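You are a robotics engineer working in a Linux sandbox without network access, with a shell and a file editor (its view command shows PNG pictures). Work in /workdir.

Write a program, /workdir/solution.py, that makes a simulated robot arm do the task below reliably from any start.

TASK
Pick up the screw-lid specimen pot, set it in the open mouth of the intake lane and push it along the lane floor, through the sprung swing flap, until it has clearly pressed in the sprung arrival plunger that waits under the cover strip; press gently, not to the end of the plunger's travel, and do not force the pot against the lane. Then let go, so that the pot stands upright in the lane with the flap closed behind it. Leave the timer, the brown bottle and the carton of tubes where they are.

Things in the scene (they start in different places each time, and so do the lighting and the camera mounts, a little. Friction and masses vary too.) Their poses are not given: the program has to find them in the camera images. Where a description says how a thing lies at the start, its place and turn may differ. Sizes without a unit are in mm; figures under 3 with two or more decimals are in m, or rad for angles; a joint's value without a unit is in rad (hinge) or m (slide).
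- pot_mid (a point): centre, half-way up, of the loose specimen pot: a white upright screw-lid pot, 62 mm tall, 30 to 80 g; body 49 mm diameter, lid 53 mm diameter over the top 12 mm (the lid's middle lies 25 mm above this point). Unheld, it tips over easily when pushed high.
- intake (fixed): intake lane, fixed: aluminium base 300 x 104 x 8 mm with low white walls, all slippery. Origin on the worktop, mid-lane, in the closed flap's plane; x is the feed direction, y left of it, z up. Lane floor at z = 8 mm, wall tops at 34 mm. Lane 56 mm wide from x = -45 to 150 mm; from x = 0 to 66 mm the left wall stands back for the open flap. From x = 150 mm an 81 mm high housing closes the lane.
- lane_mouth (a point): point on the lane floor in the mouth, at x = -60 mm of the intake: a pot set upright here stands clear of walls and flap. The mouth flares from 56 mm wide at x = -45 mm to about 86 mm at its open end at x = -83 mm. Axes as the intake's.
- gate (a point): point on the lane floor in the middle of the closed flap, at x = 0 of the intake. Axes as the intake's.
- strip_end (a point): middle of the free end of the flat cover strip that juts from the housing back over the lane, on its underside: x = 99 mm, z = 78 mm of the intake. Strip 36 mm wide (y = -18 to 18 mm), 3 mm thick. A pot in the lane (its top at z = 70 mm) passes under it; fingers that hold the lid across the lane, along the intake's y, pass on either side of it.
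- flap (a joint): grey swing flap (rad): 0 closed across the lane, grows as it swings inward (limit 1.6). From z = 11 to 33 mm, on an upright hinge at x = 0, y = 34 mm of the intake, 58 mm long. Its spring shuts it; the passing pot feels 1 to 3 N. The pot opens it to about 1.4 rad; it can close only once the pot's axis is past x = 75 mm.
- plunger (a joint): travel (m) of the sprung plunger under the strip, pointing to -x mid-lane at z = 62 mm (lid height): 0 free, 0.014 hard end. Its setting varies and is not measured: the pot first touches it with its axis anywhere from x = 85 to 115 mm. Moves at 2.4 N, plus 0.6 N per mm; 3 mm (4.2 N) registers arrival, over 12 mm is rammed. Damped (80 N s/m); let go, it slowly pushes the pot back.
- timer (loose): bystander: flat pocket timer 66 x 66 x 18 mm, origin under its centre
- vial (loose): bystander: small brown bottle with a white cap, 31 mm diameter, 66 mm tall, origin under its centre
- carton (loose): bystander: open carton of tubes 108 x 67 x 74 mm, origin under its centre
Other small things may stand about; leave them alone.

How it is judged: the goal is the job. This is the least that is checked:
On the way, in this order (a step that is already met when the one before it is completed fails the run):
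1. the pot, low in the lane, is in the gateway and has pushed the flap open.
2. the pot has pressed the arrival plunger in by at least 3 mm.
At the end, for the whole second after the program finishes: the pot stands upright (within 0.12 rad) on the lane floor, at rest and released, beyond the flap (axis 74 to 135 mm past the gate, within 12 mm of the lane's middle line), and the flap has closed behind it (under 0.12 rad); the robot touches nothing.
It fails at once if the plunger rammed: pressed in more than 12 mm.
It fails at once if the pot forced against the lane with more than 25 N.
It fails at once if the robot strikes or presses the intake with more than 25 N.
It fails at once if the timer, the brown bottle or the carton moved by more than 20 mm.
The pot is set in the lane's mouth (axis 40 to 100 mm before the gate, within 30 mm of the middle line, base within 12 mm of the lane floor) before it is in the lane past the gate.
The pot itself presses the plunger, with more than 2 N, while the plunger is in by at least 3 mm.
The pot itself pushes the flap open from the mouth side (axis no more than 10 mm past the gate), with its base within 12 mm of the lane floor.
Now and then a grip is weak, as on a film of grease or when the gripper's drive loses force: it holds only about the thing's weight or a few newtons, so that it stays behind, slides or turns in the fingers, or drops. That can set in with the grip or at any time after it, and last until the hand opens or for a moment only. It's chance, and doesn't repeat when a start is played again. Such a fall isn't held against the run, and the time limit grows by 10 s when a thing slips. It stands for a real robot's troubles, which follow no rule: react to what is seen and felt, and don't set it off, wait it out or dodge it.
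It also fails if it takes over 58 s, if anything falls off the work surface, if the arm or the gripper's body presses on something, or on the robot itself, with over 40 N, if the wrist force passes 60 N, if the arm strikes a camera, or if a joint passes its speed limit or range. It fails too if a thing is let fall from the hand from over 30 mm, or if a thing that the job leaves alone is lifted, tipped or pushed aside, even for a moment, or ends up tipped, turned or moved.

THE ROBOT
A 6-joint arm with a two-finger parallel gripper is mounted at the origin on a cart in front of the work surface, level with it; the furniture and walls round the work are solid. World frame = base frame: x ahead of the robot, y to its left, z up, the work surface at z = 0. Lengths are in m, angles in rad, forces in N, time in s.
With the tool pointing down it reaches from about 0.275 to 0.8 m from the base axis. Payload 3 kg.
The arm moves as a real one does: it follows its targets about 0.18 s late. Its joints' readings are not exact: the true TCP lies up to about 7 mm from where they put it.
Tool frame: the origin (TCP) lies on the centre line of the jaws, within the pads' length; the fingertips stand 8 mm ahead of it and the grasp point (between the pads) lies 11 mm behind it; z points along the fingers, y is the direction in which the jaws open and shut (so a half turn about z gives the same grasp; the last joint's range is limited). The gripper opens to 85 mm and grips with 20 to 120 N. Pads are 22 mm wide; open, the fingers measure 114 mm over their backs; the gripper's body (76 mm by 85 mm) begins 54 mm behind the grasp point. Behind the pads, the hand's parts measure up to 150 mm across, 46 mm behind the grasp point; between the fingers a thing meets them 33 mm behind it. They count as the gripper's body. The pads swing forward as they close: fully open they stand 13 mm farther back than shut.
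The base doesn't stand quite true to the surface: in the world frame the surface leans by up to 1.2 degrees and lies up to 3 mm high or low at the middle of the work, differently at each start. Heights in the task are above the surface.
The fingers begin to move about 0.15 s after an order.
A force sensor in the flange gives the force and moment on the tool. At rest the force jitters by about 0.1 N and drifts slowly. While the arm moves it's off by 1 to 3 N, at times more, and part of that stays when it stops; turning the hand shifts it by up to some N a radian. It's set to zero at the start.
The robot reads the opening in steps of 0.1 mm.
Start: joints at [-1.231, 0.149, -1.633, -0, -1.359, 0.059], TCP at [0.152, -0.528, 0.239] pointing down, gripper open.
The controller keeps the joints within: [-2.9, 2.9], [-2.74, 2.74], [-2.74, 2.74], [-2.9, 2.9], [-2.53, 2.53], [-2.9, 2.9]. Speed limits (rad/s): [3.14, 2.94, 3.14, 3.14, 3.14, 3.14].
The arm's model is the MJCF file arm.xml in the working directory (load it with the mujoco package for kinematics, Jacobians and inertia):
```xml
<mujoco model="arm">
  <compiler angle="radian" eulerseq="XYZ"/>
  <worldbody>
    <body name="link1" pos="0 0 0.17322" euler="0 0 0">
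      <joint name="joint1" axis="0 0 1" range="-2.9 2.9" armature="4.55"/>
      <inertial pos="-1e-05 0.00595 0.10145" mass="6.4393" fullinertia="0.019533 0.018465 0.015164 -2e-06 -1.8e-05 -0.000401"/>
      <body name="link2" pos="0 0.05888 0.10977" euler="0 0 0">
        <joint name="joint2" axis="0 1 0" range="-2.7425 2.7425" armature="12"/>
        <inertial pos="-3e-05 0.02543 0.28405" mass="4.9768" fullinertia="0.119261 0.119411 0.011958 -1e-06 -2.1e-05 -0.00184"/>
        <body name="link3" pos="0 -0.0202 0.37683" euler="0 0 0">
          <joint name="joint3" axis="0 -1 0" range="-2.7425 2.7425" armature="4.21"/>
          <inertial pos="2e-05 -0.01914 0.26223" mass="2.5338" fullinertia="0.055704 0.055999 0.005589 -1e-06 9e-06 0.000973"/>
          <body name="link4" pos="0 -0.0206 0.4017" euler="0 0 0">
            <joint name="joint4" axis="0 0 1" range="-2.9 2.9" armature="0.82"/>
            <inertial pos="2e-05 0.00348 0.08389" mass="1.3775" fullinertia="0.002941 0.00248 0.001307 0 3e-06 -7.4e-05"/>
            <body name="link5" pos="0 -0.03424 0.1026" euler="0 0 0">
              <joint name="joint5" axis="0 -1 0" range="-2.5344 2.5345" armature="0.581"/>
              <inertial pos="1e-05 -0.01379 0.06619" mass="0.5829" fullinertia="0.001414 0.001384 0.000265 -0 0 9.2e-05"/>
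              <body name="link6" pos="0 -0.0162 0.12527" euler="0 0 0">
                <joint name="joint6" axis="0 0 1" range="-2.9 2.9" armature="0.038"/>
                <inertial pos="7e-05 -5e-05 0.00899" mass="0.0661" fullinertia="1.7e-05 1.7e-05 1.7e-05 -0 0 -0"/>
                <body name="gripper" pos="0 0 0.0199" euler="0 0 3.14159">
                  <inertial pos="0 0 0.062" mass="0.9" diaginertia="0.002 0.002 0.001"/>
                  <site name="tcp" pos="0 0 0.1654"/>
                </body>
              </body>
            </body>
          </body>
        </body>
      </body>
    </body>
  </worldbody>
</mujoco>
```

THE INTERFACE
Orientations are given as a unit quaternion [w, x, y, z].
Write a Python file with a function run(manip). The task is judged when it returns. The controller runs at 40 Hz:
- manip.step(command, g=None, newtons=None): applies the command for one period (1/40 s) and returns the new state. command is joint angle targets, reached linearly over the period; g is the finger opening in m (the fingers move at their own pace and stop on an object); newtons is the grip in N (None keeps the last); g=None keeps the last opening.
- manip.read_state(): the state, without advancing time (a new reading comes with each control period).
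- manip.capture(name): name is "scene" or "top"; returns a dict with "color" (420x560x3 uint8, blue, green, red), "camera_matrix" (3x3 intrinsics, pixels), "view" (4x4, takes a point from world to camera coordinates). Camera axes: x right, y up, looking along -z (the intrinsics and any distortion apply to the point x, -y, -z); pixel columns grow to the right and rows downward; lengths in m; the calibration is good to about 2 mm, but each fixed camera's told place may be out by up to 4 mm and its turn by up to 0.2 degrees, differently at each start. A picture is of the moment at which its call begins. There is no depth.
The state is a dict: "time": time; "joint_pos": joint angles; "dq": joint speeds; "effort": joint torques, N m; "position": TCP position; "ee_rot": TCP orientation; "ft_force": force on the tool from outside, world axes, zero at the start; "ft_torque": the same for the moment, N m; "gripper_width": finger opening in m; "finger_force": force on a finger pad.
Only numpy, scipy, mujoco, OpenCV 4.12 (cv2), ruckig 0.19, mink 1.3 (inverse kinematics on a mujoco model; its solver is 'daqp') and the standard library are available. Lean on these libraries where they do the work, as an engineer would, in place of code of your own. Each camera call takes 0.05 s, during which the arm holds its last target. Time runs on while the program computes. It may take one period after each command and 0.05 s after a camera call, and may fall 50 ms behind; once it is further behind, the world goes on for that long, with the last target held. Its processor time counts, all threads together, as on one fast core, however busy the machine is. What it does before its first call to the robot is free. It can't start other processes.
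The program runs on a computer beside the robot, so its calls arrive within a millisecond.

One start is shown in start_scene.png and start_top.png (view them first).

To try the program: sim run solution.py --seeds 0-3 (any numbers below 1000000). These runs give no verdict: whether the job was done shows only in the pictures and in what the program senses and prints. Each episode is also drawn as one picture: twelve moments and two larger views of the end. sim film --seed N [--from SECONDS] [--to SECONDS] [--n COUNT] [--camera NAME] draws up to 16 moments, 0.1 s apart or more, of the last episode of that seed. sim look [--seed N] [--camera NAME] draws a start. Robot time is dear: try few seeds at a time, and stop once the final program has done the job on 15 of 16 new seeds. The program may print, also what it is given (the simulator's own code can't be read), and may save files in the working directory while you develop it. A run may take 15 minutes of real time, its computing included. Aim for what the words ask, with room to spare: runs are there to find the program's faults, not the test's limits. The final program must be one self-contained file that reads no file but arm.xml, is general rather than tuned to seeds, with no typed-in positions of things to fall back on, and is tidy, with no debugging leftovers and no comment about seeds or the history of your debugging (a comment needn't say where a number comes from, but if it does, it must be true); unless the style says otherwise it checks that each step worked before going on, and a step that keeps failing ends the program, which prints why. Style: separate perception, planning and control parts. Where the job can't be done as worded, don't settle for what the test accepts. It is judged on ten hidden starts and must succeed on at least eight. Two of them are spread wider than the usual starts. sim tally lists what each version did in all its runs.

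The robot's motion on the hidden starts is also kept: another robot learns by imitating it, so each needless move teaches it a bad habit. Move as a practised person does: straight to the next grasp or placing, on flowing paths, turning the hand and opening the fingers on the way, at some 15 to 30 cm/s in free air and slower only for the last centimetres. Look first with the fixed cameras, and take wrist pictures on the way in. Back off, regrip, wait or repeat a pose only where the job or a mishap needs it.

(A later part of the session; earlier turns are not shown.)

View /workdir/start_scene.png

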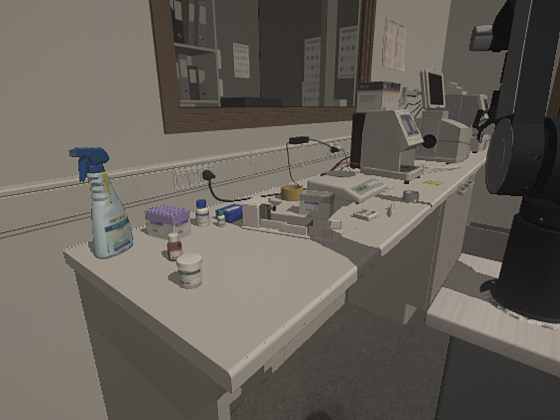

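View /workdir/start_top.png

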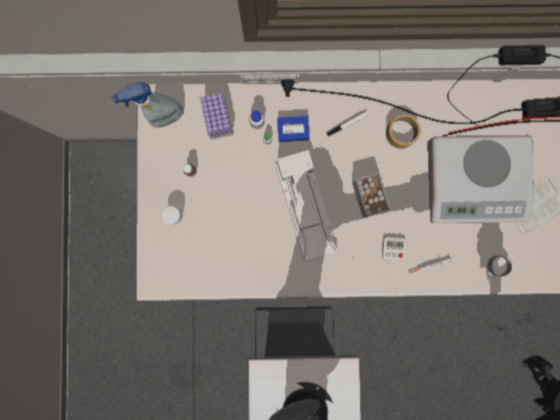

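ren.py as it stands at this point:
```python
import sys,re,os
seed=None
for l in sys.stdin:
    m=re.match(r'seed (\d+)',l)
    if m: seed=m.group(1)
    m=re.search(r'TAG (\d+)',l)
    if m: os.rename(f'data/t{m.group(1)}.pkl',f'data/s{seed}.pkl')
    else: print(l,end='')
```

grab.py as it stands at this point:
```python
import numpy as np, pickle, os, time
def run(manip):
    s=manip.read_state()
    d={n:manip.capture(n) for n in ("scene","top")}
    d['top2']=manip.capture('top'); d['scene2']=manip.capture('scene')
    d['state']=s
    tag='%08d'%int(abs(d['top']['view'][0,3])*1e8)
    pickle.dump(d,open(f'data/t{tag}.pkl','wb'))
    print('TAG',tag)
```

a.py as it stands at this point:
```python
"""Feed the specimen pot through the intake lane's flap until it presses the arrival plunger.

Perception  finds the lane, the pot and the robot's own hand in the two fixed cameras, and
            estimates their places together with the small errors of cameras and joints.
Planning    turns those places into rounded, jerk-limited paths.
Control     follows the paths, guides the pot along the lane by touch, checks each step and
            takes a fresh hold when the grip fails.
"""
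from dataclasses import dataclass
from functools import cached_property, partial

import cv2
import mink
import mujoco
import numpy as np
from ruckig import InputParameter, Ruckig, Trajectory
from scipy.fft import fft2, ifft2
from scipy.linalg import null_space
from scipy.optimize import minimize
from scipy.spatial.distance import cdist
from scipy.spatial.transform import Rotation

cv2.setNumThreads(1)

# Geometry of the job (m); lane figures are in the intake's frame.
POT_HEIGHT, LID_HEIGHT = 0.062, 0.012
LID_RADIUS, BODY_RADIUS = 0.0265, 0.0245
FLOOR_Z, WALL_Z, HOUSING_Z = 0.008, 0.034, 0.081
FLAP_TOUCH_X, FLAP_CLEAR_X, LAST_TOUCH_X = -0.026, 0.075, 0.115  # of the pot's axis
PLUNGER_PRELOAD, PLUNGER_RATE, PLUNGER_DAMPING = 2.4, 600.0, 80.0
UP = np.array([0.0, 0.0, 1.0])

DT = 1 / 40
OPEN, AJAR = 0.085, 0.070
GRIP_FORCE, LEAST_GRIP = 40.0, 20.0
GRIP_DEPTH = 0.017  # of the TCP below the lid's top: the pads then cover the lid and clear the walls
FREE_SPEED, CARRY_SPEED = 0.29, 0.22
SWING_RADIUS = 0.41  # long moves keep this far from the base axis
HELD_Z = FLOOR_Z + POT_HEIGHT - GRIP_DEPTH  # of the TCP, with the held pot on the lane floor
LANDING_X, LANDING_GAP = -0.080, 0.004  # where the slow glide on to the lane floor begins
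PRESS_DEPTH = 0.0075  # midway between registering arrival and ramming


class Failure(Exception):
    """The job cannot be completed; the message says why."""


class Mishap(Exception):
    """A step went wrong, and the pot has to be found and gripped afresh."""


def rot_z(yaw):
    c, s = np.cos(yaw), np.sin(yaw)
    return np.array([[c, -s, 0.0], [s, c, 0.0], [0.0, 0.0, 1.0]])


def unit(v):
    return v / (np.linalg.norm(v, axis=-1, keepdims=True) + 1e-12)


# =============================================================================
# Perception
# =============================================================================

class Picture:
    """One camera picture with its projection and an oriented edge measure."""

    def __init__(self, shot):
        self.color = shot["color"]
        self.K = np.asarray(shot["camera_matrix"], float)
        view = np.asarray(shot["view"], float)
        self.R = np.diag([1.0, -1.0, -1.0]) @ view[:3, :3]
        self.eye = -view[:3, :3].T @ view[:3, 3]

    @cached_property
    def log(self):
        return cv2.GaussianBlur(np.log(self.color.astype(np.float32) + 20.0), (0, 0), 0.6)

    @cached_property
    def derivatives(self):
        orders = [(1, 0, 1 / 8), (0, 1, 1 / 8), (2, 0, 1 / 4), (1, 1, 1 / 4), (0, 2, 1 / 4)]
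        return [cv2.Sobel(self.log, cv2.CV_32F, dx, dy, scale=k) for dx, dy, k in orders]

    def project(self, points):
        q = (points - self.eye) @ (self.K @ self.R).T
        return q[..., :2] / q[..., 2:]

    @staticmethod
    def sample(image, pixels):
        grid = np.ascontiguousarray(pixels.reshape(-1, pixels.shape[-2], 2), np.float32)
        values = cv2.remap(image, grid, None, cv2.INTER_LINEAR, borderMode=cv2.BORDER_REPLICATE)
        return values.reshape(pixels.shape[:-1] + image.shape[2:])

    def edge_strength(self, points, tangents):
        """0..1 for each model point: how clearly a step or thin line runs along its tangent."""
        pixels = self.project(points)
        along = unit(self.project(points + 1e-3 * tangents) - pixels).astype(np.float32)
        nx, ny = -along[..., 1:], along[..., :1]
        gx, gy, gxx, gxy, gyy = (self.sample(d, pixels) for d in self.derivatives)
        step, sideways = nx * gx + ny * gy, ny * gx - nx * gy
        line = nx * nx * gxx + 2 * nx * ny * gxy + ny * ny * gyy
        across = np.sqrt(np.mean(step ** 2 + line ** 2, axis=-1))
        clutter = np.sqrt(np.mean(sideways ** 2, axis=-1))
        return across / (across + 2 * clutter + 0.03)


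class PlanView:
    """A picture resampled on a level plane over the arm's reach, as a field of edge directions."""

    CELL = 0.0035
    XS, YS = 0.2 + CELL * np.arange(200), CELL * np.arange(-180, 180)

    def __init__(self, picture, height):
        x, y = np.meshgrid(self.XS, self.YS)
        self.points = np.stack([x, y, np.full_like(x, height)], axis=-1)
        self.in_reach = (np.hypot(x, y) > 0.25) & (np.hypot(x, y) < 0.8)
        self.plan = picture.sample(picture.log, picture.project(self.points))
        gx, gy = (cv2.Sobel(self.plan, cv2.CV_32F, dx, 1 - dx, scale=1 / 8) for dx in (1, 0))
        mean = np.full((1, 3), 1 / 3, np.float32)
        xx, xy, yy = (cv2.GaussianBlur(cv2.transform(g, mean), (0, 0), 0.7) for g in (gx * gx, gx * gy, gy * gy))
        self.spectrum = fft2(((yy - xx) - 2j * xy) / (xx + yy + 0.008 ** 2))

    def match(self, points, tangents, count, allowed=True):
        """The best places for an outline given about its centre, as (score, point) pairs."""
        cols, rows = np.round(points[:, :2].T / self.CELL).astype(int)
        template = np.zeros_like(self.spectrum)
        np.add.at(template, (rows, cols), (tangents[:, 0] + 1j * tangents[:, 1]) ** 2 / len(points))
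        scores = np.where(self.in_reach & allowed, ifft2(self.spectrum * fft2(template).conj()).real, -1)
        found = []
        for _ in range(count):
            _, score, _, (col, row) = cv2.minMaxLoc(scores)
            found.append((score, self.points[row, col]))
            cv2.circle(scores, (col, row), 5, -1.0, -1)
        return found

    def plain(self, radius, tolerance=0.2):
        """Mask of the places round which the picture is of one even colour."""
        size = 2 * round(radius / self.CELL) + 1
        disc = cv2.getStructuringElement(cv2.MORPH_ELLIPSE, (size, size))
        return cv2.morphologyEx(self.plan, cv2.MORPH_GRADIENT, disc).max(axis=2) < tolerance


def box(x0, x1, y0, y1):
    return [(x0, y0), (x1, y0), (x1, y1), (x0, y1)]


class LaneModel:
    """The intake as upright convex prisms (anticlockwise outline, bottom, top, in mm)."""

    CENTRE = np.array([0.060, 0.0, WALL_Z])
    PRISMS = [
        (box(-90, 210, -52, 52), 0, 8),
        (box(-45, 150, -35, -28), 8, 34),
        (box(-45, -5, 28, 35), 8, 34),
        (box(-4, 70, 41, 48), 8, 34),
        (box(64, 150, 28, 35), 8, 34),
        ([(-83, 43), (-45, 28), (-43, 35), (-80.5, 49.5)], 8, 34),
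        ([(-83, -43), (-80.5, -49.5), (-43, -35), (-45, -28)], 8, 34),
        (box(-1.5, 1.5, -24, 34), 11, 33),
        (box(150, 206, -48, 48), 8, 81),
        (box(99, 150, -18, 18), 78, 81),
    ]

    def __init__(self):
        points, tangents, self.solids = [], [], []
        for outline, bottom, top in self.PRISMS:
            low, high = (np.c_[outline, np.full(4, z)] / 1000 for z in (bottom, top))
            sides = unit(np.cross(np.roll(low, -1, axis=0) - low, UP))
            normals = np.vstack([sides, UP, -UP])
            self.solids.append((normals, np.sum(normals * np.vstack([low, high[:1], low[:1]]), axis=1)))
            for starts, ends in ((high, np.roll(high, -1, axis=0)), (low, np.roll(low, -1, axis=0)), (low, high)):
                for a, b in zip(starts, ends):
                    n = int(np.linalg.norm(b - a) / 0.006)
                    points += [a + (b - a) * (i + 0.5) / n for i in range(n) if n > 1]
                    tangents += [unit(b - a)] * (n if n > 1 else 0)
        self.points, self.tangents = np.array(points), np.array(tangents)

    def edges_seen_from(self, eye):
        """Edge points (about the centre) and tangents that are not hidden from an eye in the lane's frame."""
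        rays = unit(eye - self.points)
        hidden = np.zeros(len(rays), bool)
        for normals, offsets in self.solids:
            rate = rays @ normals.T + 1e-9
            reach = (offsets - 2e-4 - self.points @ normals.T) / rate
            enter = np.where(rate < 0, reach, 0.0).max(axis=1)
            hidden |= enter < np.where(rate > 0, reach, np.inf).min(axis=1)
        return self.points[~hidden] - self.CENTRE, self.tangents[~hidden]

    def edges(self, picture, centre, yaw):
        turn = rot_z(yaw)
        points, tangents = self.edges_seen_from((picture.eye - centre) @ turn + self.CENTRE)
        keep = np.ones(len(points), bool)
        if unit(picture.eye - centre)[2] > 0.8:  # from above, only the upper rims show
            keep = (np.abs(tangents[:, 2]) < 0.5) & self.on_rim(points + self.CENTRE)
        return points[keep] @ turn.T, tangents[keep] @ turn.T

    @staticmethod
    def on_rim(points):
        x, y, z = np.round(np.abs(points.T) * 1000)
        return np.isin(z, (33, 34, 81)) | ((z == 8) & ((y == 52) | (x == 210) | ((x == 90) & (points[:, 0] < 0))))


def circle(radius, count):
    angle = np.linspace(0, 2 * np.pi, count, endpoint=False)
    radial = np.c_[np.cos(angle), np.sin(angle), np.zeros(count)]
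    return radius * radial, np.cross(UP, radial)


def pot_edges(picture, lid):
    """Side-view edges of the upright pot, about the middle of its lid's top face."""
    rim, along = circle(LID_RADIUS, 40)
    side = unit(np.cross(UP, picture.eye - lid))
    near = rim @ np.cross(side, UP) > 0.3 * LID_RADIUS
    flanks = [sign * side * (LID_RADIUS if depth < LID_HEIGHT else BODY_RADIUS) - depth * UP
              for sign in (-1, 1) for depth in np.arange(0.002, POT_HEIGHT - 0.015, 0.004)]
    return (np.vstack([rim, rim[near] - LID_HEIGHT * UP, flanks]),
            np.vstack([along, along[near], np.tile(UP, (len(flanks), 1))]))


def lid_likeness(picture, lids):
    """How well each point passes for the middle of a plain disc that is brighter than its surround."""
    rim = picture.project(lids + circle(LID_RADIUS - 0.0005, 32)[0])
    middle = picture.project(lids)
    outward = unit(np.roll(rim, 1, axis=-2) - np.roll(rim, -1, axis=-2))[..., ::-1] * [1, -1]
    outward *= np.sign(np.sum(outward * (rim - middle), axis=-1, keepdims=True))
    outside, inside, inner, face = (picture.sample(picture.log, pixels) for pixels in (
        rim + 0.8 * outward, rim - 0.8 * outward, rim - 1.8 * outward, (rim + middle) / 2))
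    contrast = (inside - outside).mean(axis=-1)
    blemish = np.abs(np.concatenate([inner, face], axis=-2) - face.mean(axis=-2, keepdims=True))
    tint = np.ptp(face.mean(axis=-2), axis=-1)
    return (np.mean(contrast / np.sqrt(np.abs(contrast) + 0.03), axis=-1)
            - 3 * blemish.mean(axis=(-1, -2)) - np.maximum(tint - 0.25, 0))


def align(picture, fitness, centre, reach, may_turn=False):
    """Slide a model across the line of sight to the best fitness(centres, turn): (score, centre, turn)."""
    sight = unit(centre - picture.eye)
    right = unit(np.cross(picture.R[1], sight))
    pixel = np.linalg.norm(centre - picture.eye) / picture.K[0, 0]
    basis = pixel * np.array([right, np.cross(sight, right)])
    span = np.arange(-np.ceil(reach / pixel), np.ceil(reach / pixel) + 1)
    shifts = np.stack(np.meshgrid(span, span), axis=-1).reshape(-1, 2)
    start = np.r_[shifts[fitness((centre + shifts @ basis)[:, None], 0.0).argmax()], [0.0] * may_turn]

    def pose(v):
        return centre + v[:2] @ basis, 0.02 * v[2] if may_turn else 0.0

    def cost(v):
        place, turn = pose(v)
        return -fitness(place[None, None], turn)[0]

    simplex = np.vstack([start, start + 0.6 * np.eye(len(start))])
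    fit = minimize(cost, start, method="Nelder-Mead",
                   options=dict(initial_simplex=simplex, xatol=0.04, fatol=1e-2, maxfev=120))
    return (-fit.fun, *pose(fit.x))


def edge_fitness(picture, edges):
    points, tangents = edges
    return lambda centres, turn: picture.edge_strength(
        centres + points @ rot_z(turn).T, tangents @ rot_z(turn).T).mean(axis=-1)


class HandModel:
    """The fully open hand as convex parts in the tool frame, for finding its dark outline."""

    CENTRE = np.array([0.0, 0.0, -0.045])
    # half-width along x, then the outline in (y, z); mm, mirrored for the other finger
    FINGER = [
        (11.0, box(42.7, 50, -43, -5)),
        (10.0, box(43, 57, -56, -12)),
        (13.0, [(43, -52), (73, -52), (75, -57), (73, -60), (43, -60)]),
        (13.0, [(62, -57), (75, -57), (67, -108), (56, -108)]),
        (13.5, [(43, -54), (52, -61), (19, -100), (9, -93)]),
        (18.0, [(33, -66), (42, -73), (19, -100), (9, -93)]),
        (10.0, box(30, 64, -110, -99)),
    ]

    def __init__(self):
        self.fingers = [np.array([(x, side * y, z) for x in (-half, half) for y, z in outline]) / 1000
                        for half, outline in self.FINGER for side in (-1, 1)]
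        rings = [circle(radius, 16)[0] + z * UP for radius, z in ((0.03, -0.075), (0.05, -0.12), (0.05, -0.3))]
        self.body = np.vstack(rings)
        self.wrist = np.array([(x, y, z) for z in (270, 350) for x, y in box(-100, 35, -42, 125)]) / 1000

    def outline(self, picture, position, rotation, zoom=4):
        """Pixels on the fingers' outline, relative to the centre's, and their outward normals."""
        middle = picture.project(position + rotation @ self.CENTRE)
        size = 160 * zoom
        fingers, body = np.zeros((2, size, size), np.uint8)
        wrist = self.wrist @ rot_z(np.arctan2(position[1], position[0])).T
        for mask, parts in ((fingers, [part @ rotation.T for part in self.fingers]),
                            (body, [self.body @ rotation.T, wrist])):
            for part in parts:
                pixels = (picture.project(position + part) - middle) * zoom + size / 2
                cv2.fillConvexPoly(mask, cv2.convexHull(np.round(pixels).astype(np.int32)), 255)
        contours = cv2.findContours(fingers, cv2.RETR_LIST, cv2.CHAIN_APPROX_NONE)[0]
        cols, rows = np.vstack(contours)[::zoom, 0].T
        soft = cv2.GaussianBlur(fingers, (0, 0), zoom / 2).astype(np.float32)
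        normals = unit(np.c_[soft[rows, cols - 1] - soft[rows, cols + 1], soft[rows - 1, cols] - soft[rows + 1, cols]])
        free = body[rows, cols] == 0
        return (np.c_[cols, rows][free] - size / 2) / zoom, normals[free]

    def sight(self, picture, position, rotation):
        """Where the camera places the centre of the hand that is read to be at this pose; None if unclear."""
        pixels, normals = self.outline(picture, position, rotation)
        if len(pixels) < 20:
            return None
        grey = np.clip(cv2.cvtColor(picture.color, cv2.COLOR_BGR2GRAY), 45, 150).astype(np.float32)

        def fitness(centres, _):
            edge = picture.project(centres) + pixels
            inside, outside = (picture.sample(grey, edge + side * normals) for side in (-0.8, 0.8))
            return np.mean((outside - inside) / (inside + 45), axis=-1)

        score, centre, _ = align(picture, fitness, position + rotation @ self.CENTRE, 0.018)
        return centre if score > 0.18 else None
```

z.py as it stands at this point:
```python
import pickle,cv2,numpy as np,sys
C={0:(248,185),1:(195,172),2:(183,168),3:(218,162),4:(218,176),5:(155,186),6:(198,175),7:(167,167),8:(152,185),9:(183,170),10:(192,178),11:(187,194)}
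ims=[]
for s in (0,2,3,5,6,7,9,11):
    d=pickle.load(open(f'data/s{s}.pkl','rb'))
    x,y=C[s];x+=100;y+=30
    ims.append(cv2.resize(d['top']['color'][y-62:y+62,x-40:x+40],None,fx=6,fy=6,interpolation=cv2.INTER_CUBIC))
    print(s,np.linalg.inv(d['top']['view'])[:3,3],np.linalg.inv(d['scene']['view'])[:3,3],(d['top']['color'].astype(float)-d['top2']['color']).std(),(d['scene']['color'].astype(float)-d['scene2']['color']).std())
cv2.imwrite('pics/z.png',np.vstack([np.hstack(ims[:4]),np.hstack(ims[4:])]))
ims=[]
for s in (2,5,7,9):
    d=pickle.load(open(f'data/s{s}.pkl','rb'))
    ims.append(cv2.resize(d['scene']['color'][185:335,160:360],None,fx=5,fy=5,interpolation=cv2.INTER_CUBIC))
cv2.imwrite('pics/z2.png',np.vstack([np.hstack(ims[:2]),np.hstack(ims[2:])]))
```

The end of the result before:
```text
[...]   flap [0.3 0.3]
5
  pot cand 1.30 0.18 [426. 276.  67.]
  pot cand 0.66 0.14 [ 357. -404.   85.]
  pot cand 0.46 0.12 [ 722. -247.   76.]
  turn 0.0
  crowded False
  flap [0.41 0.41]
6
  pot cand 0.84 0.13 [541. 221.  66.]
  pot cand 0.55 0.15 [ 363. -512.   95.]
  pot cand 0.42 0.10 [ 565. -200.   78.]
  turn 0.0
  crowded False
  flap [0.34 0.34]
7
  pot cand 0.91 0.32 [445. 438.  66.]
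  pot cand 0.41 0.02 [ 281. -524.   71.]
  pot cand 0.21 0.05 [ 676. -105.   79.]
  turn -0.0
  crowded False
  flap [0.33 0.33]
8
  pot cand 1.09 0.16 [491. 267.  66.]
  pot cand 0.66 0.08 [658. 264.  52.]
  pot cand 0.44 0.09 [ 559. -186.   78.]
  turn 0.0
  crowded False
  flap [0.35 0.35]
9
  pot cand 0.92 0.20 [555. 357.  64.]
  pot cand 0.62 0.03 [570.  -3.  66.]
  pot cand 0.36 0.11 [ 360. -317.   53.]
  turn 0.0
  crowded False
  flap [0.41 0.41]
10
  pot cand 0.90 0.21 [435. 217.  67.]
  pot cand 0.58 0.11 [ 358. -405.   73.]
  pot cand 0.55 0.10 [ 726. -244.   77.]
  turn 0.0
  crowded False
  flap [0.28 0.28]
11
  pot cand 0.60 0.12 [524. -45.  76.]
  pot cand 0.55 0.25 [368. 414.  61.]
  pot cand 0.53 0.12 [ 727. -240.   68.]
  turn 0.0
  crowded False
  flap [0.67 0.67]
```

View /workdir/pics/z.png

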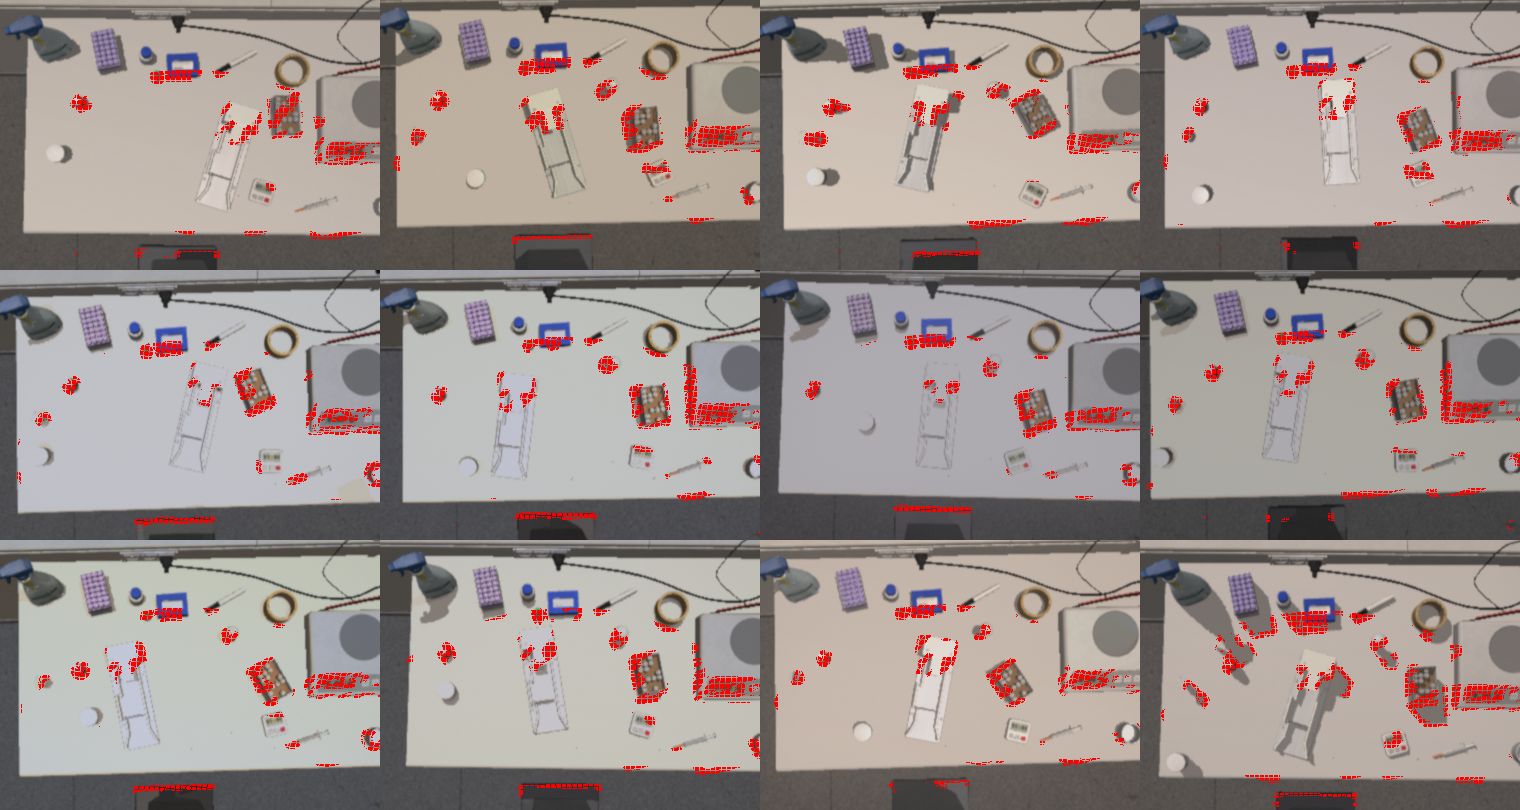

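```bash
cd /workdir; cat > grab.py <<'E'
import pickle
def run(manip):
    d={n:manip.capture(n) for n in ("scene","top")}
    tag='%08d'%int(abs(d['top']['view'][0,3])*1e8)
    pickle.dump(d,open(f'data/t{tag}.pkl','wb'))
    print('TAG',tag)
E
sim run grab.py --seeds 12-27 | python ren.py | tail -1
python - <<'E'
a=open('a.py').read()
a=a.replace('''    def edge_strength(self, points, tangents):
        """0..1 for each model point: how clearly a step or thin line runs along its tangent."""
        pixels = self.project(points)
''','''    def edge_terms(self, points, tangents):
        """Per model point, the picture's slope across the edge, its slope along it and its curvature across it."""
        pixels = self.project(points)
''').replace('''        step, sideways = nx * gx + ny * gy, ny * gx - nx * gy
        line = nx * nx * gxx + 2 * nx * ny * gxy + ny * ny * gyy
        across = np.sqrt(np.mean(step ** 2 + line ** 2, axis=-1))
        clutter = np.sqrt(np.mean(sideways ** 2, axis=-1))
        return across / (across + 2 * clutter + 0.03)
''','''        terms = nx * gx + ny * gy, ny * gx - nx * gy, nx * nx * gxx + 2 * nx * ny * gxy + ny * ny * gyy
        return [np.sqrt(np.mean(term ** 2, axis=-1)) for term in terms]

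    def edge_strength(self, points, tangents):
        """0..1 for each model point: how clearly a step or thin line runs along its tangent."""
        step, sideways, line = self.edge_terms(points, tangents)
        return np.hypot(step, line) / (np.hypot(step, line) + 2 * sideways + 0.03)

    def edge_agreement(self, points, tangents):
        """How well the picture's edge directions follow a model's, whatever their contrast; 0 by chance."""
        step, sideways, _ = self.edge_terms(points, tangents)
        return np.mean((step - sideways) / (step + sideways + 0.004))
''')
open('a.py','w').write(a)
E
cat a.py b.py c.py > x.py; cat > tp.py <<'E'
import pickle,sys,time
exec(open('x.py').read())
np.set_printoptions(precision=2,suppress=True,linewidth=200)
for s in range(28):
    d=pickle.load(open(f'data/s{s}.pkl','rb'))
    P={n:Picture(d[n]) for n in ('top','scene')};lp,yaw=sight_lane(**P);S=Survey(P,lp,yaw);lane=S.lane;top,scene=P['top'],P['scene']
    plan = PlanView(scene, POT_HEIGHT + FLOOR_Z / 2)
    allowed = plan.plain(0.012) & ~lane.hides_with_housing(scene.eye, plan.points)
    out=[]
    for i,(sc, lid) in enumerate(plan.match(*circle(LID_RADIUS, 60), 10, allowed)):
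        e=pot_edges(scene, lid);outline = edge_fitness(scene, e)
        a,lid,_=align(scene, lambda c, _: outline(c, 0.0) + lid_likeness(scene, c), lid, 0.004)
        b,tl,_=align(top, lambda c, _: lid_likeness(top, c), lid, 0.03)
        r,al=circle(LID_RADIUS,40)
        ag=scene.edge_agreement(lid+e[0],e[1]);at=top.edge_agreement(tl+r,al)
        out.append([i,sc,a,b,ag,at,a+b+2*ag+at,*(tl[:2])])
    out.sort(key=lambda o:-o[6]);print(s,np.array(out[0]),np.array(out[1]),np.degrees(yaw).round(),lane.origin[:2])
E
python tp.py
```

```text
16 run
0 [1.   0.67 0.92 0.23 0.47 0.6  2.69 0.56 0.38] [ 4.    0.5   0.57  0.09  0.26  0.11  1.28  0.36 -0.39] -17.0 [ 0.49 -0.1 ]
1 [1.   0.79 0.85 0.2  0.52 0.55 2.63 0.46 0.25] [ 2.    0.52  0.5   0.09  0.28  0.1   1.25  0.36 -0.41] 14.0 [0.5  0.01]
2 [0.   0.8  0.63 0.21 0.34 0.52 2.04 0.48 0.37] [ 8.    0.35  0.57  0.19  0.15  0.1   1.17  0.72 -0.29] -14.0 [0.53 0.08]
3 [0.   0.8  0.84 0.22 0.54 0.62 2.77 0.42 0.36] [ 3.    0.54  0.53  0.1   0.3   0.04  1.28  0.75 -0.23] 1.0 [ 0.54 -0.04]
4 [1.   0.73 0.81 0.17 0.53 0.14 2.18 0.49 0.4 ] [ 8.    0.4   0.78  0.14  0.15  0.14  1.36  0.74 -0.01] -14.0 [ 0.52 -0.03]
5 [0.   0.86 1.3  0.18 0.55 0.45 3.02 0.43 0.28] [ 2.    0.59  0.66  0.14  0.32  0.14  1.57  0.36 -0.4 ] -7.0 [0.48 0.15]
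6 [0.   0.75 0.84 0.13 0.51 0.21 2.2  0.54 0.22] [ 7.    0.45  0.55  0.15  0.28  0.12  1.38  0.36 -0.51] -4.0 [0.5  0.01]
7 [1.   0.75 0.91 0.32 0.53 0.38 2.68 0.45 0.44] [ 9.    0.41  0.58  0.11  0.25  0.04  1.23  0.75 -0.22] -9.0 [0.52 0.09]
8 [0.   0.82 1.09 0.16 0.51 0.36 2.63 0.49 0.27] [5.   0.43 0.66 0.08 0.26 0.01 1.27 0.66 0.26] 11.0 [0.49 0.13]
9 [0.   0.74 0.92 0.2  0.57 0.46 2.72 0.56 0.36] [ 7.    0.42  0.62  0.03  0.18  0.05  1.05  0.57 -0.  ] 9.0 [0.52 0.07]
10 [1.   0.78 0.9  0.21 0.5  0.71 2.82 0.43 0.22] [ 5.    0.51  0.58  0.11  0.34  0.12  1.49  0.36 -0.41] -13.0 [0.49 0.03]
11 [0.   0.76 0.55 0.25 0.49 0.66 2.45 0.37 0.41] [ 1.    0.59  0.53  0.11  0.21  0.07  1.14  0.73 -0.23] -16.0 [0.48 0.08]
12 [1.   0.75 0.91 0.17 0.54 0.46 2.63 0.49 0.37] [ 7.    0.45  0.44  0.09  0.33  0.03  1.22  0.67 -0.14] -11.0 [0.48 0.15]
13 [0.   0.82 0.91 0.22 0.56 0.68 2.93 0.48 0.36] [ 2.    0.6   0.63  0.09  0.26  0.07  1.32  0.76 -0.22] -8.0 [0.52 0.14]
14 [0.   0.8  0.77 0.24 0.52 0.68 2.74 0.37 0.23] [ 2.    0.54  0.46  0.38  0.25  0.71  2.06  0.79 -0.28] 12.0 [ 0.52 -0.09]
15 [0.   0.71 1.1  0.09 0.48 0.26 2.4  0.55 0.24] [ 6.    0.46  0.51 -0.05  0.29  0.4   1.43  0.61 -0.25] -16.0 [0.45 0.15]
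16 [1.   0.73 0.85 0.22 0.5  0.43 2.5  0.46 0.32] [ 4.    0.44  0.46  0.18  0.22  0.15  1.22  0.61 -0.34] -6.0 [ 0.48 -0.09]
17 [0.   0.82 0.85 0.2  0.59 0.62 2.84 0.42 0.22] [ 5.    0.45  0.72  0.1   0.2   0.01  1.22  0.7  -0.1 ] -5.0 [ 0.54 -0.08]
18 [0.   0.79 0.8  0.23 0.5  0.64 2.67 0.44 0.28] [ 3.    0.51  0.39  0.28  0.23  0.49  1.63  0.79 -0.28] -15.0 [0.53 0.08]
19 [0.   0.82 0.84 0.27 0.52 0.6  2.76 0.45 0.44] [ 8.    0.41  0.61  0.34  0.16  0.64  1.9   0.79 -0.27] -15.0 [ 0.51 -0.01]
20 [0.   0.83 0.8  0.27 0.54 0.71 2.86 0.41 0.36] [ 3.    0.51  0.59  0.11  0.28  0.12  1.38  0.69 -0.09] -0.0 [0.52 0.07]
21 [1.   0.77 0.93 0.22 0.48 0.44 2.56 0.52 0.34] [ 9.    0.37  0.51  0.1   0.2   0.07  1.09  0.36 -0.13] -14.0 [0.52 0.06]
22 [1.   0.69 0.73 0.27 0.45 0.39 2.29 0.45 0.43] [ 2.    0.51  0.56  0.11  0.21  0.1   1.2   0.36 -0.43] 5.0 [ 0.48 -0.11]
23 [0.   0.71 0.68 0.3  0.37 0.64 2.36 0.57 0.28] [4.   0.44 0.53 0.09 0.21 0.09 1.14 0.36 0.06] -13.0 [ 0.49 -0.05]
24 [1.   0.62 0.98 0.2  0.51 0.16 2.34 0.53 0.37] [ 2.    0.59  0.62  0.11  0.28  0.11  1.41  0.36 -0.39] -0.0 [0.49 0.01]
25 [0.   0.77 1.06 0.27 0.56 0.74 3.2  0.44 0.17] [ 2.    0.58  0.51  0.1   0.27  0.23  1.39  0.74 -0.22] -4.0 [0.53 0.01]
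26 [0.   0.76 0.76 0.2  0.51 0.45 2.42 0.43 0.36] [6.   0.43 0.99 0.13 0.27 0.07 1.73 0.74 0.03] 7.0 [ 0.53 -0.06]
27 [0.   0.79 0.91 0.22 0.54 0.51 2.72 0.43 0.42] [ 6.    0.44  0.92  0.14  0.31  0.08  1.76  0.77 -0.11] -7.0 [0.47 0.07]
```

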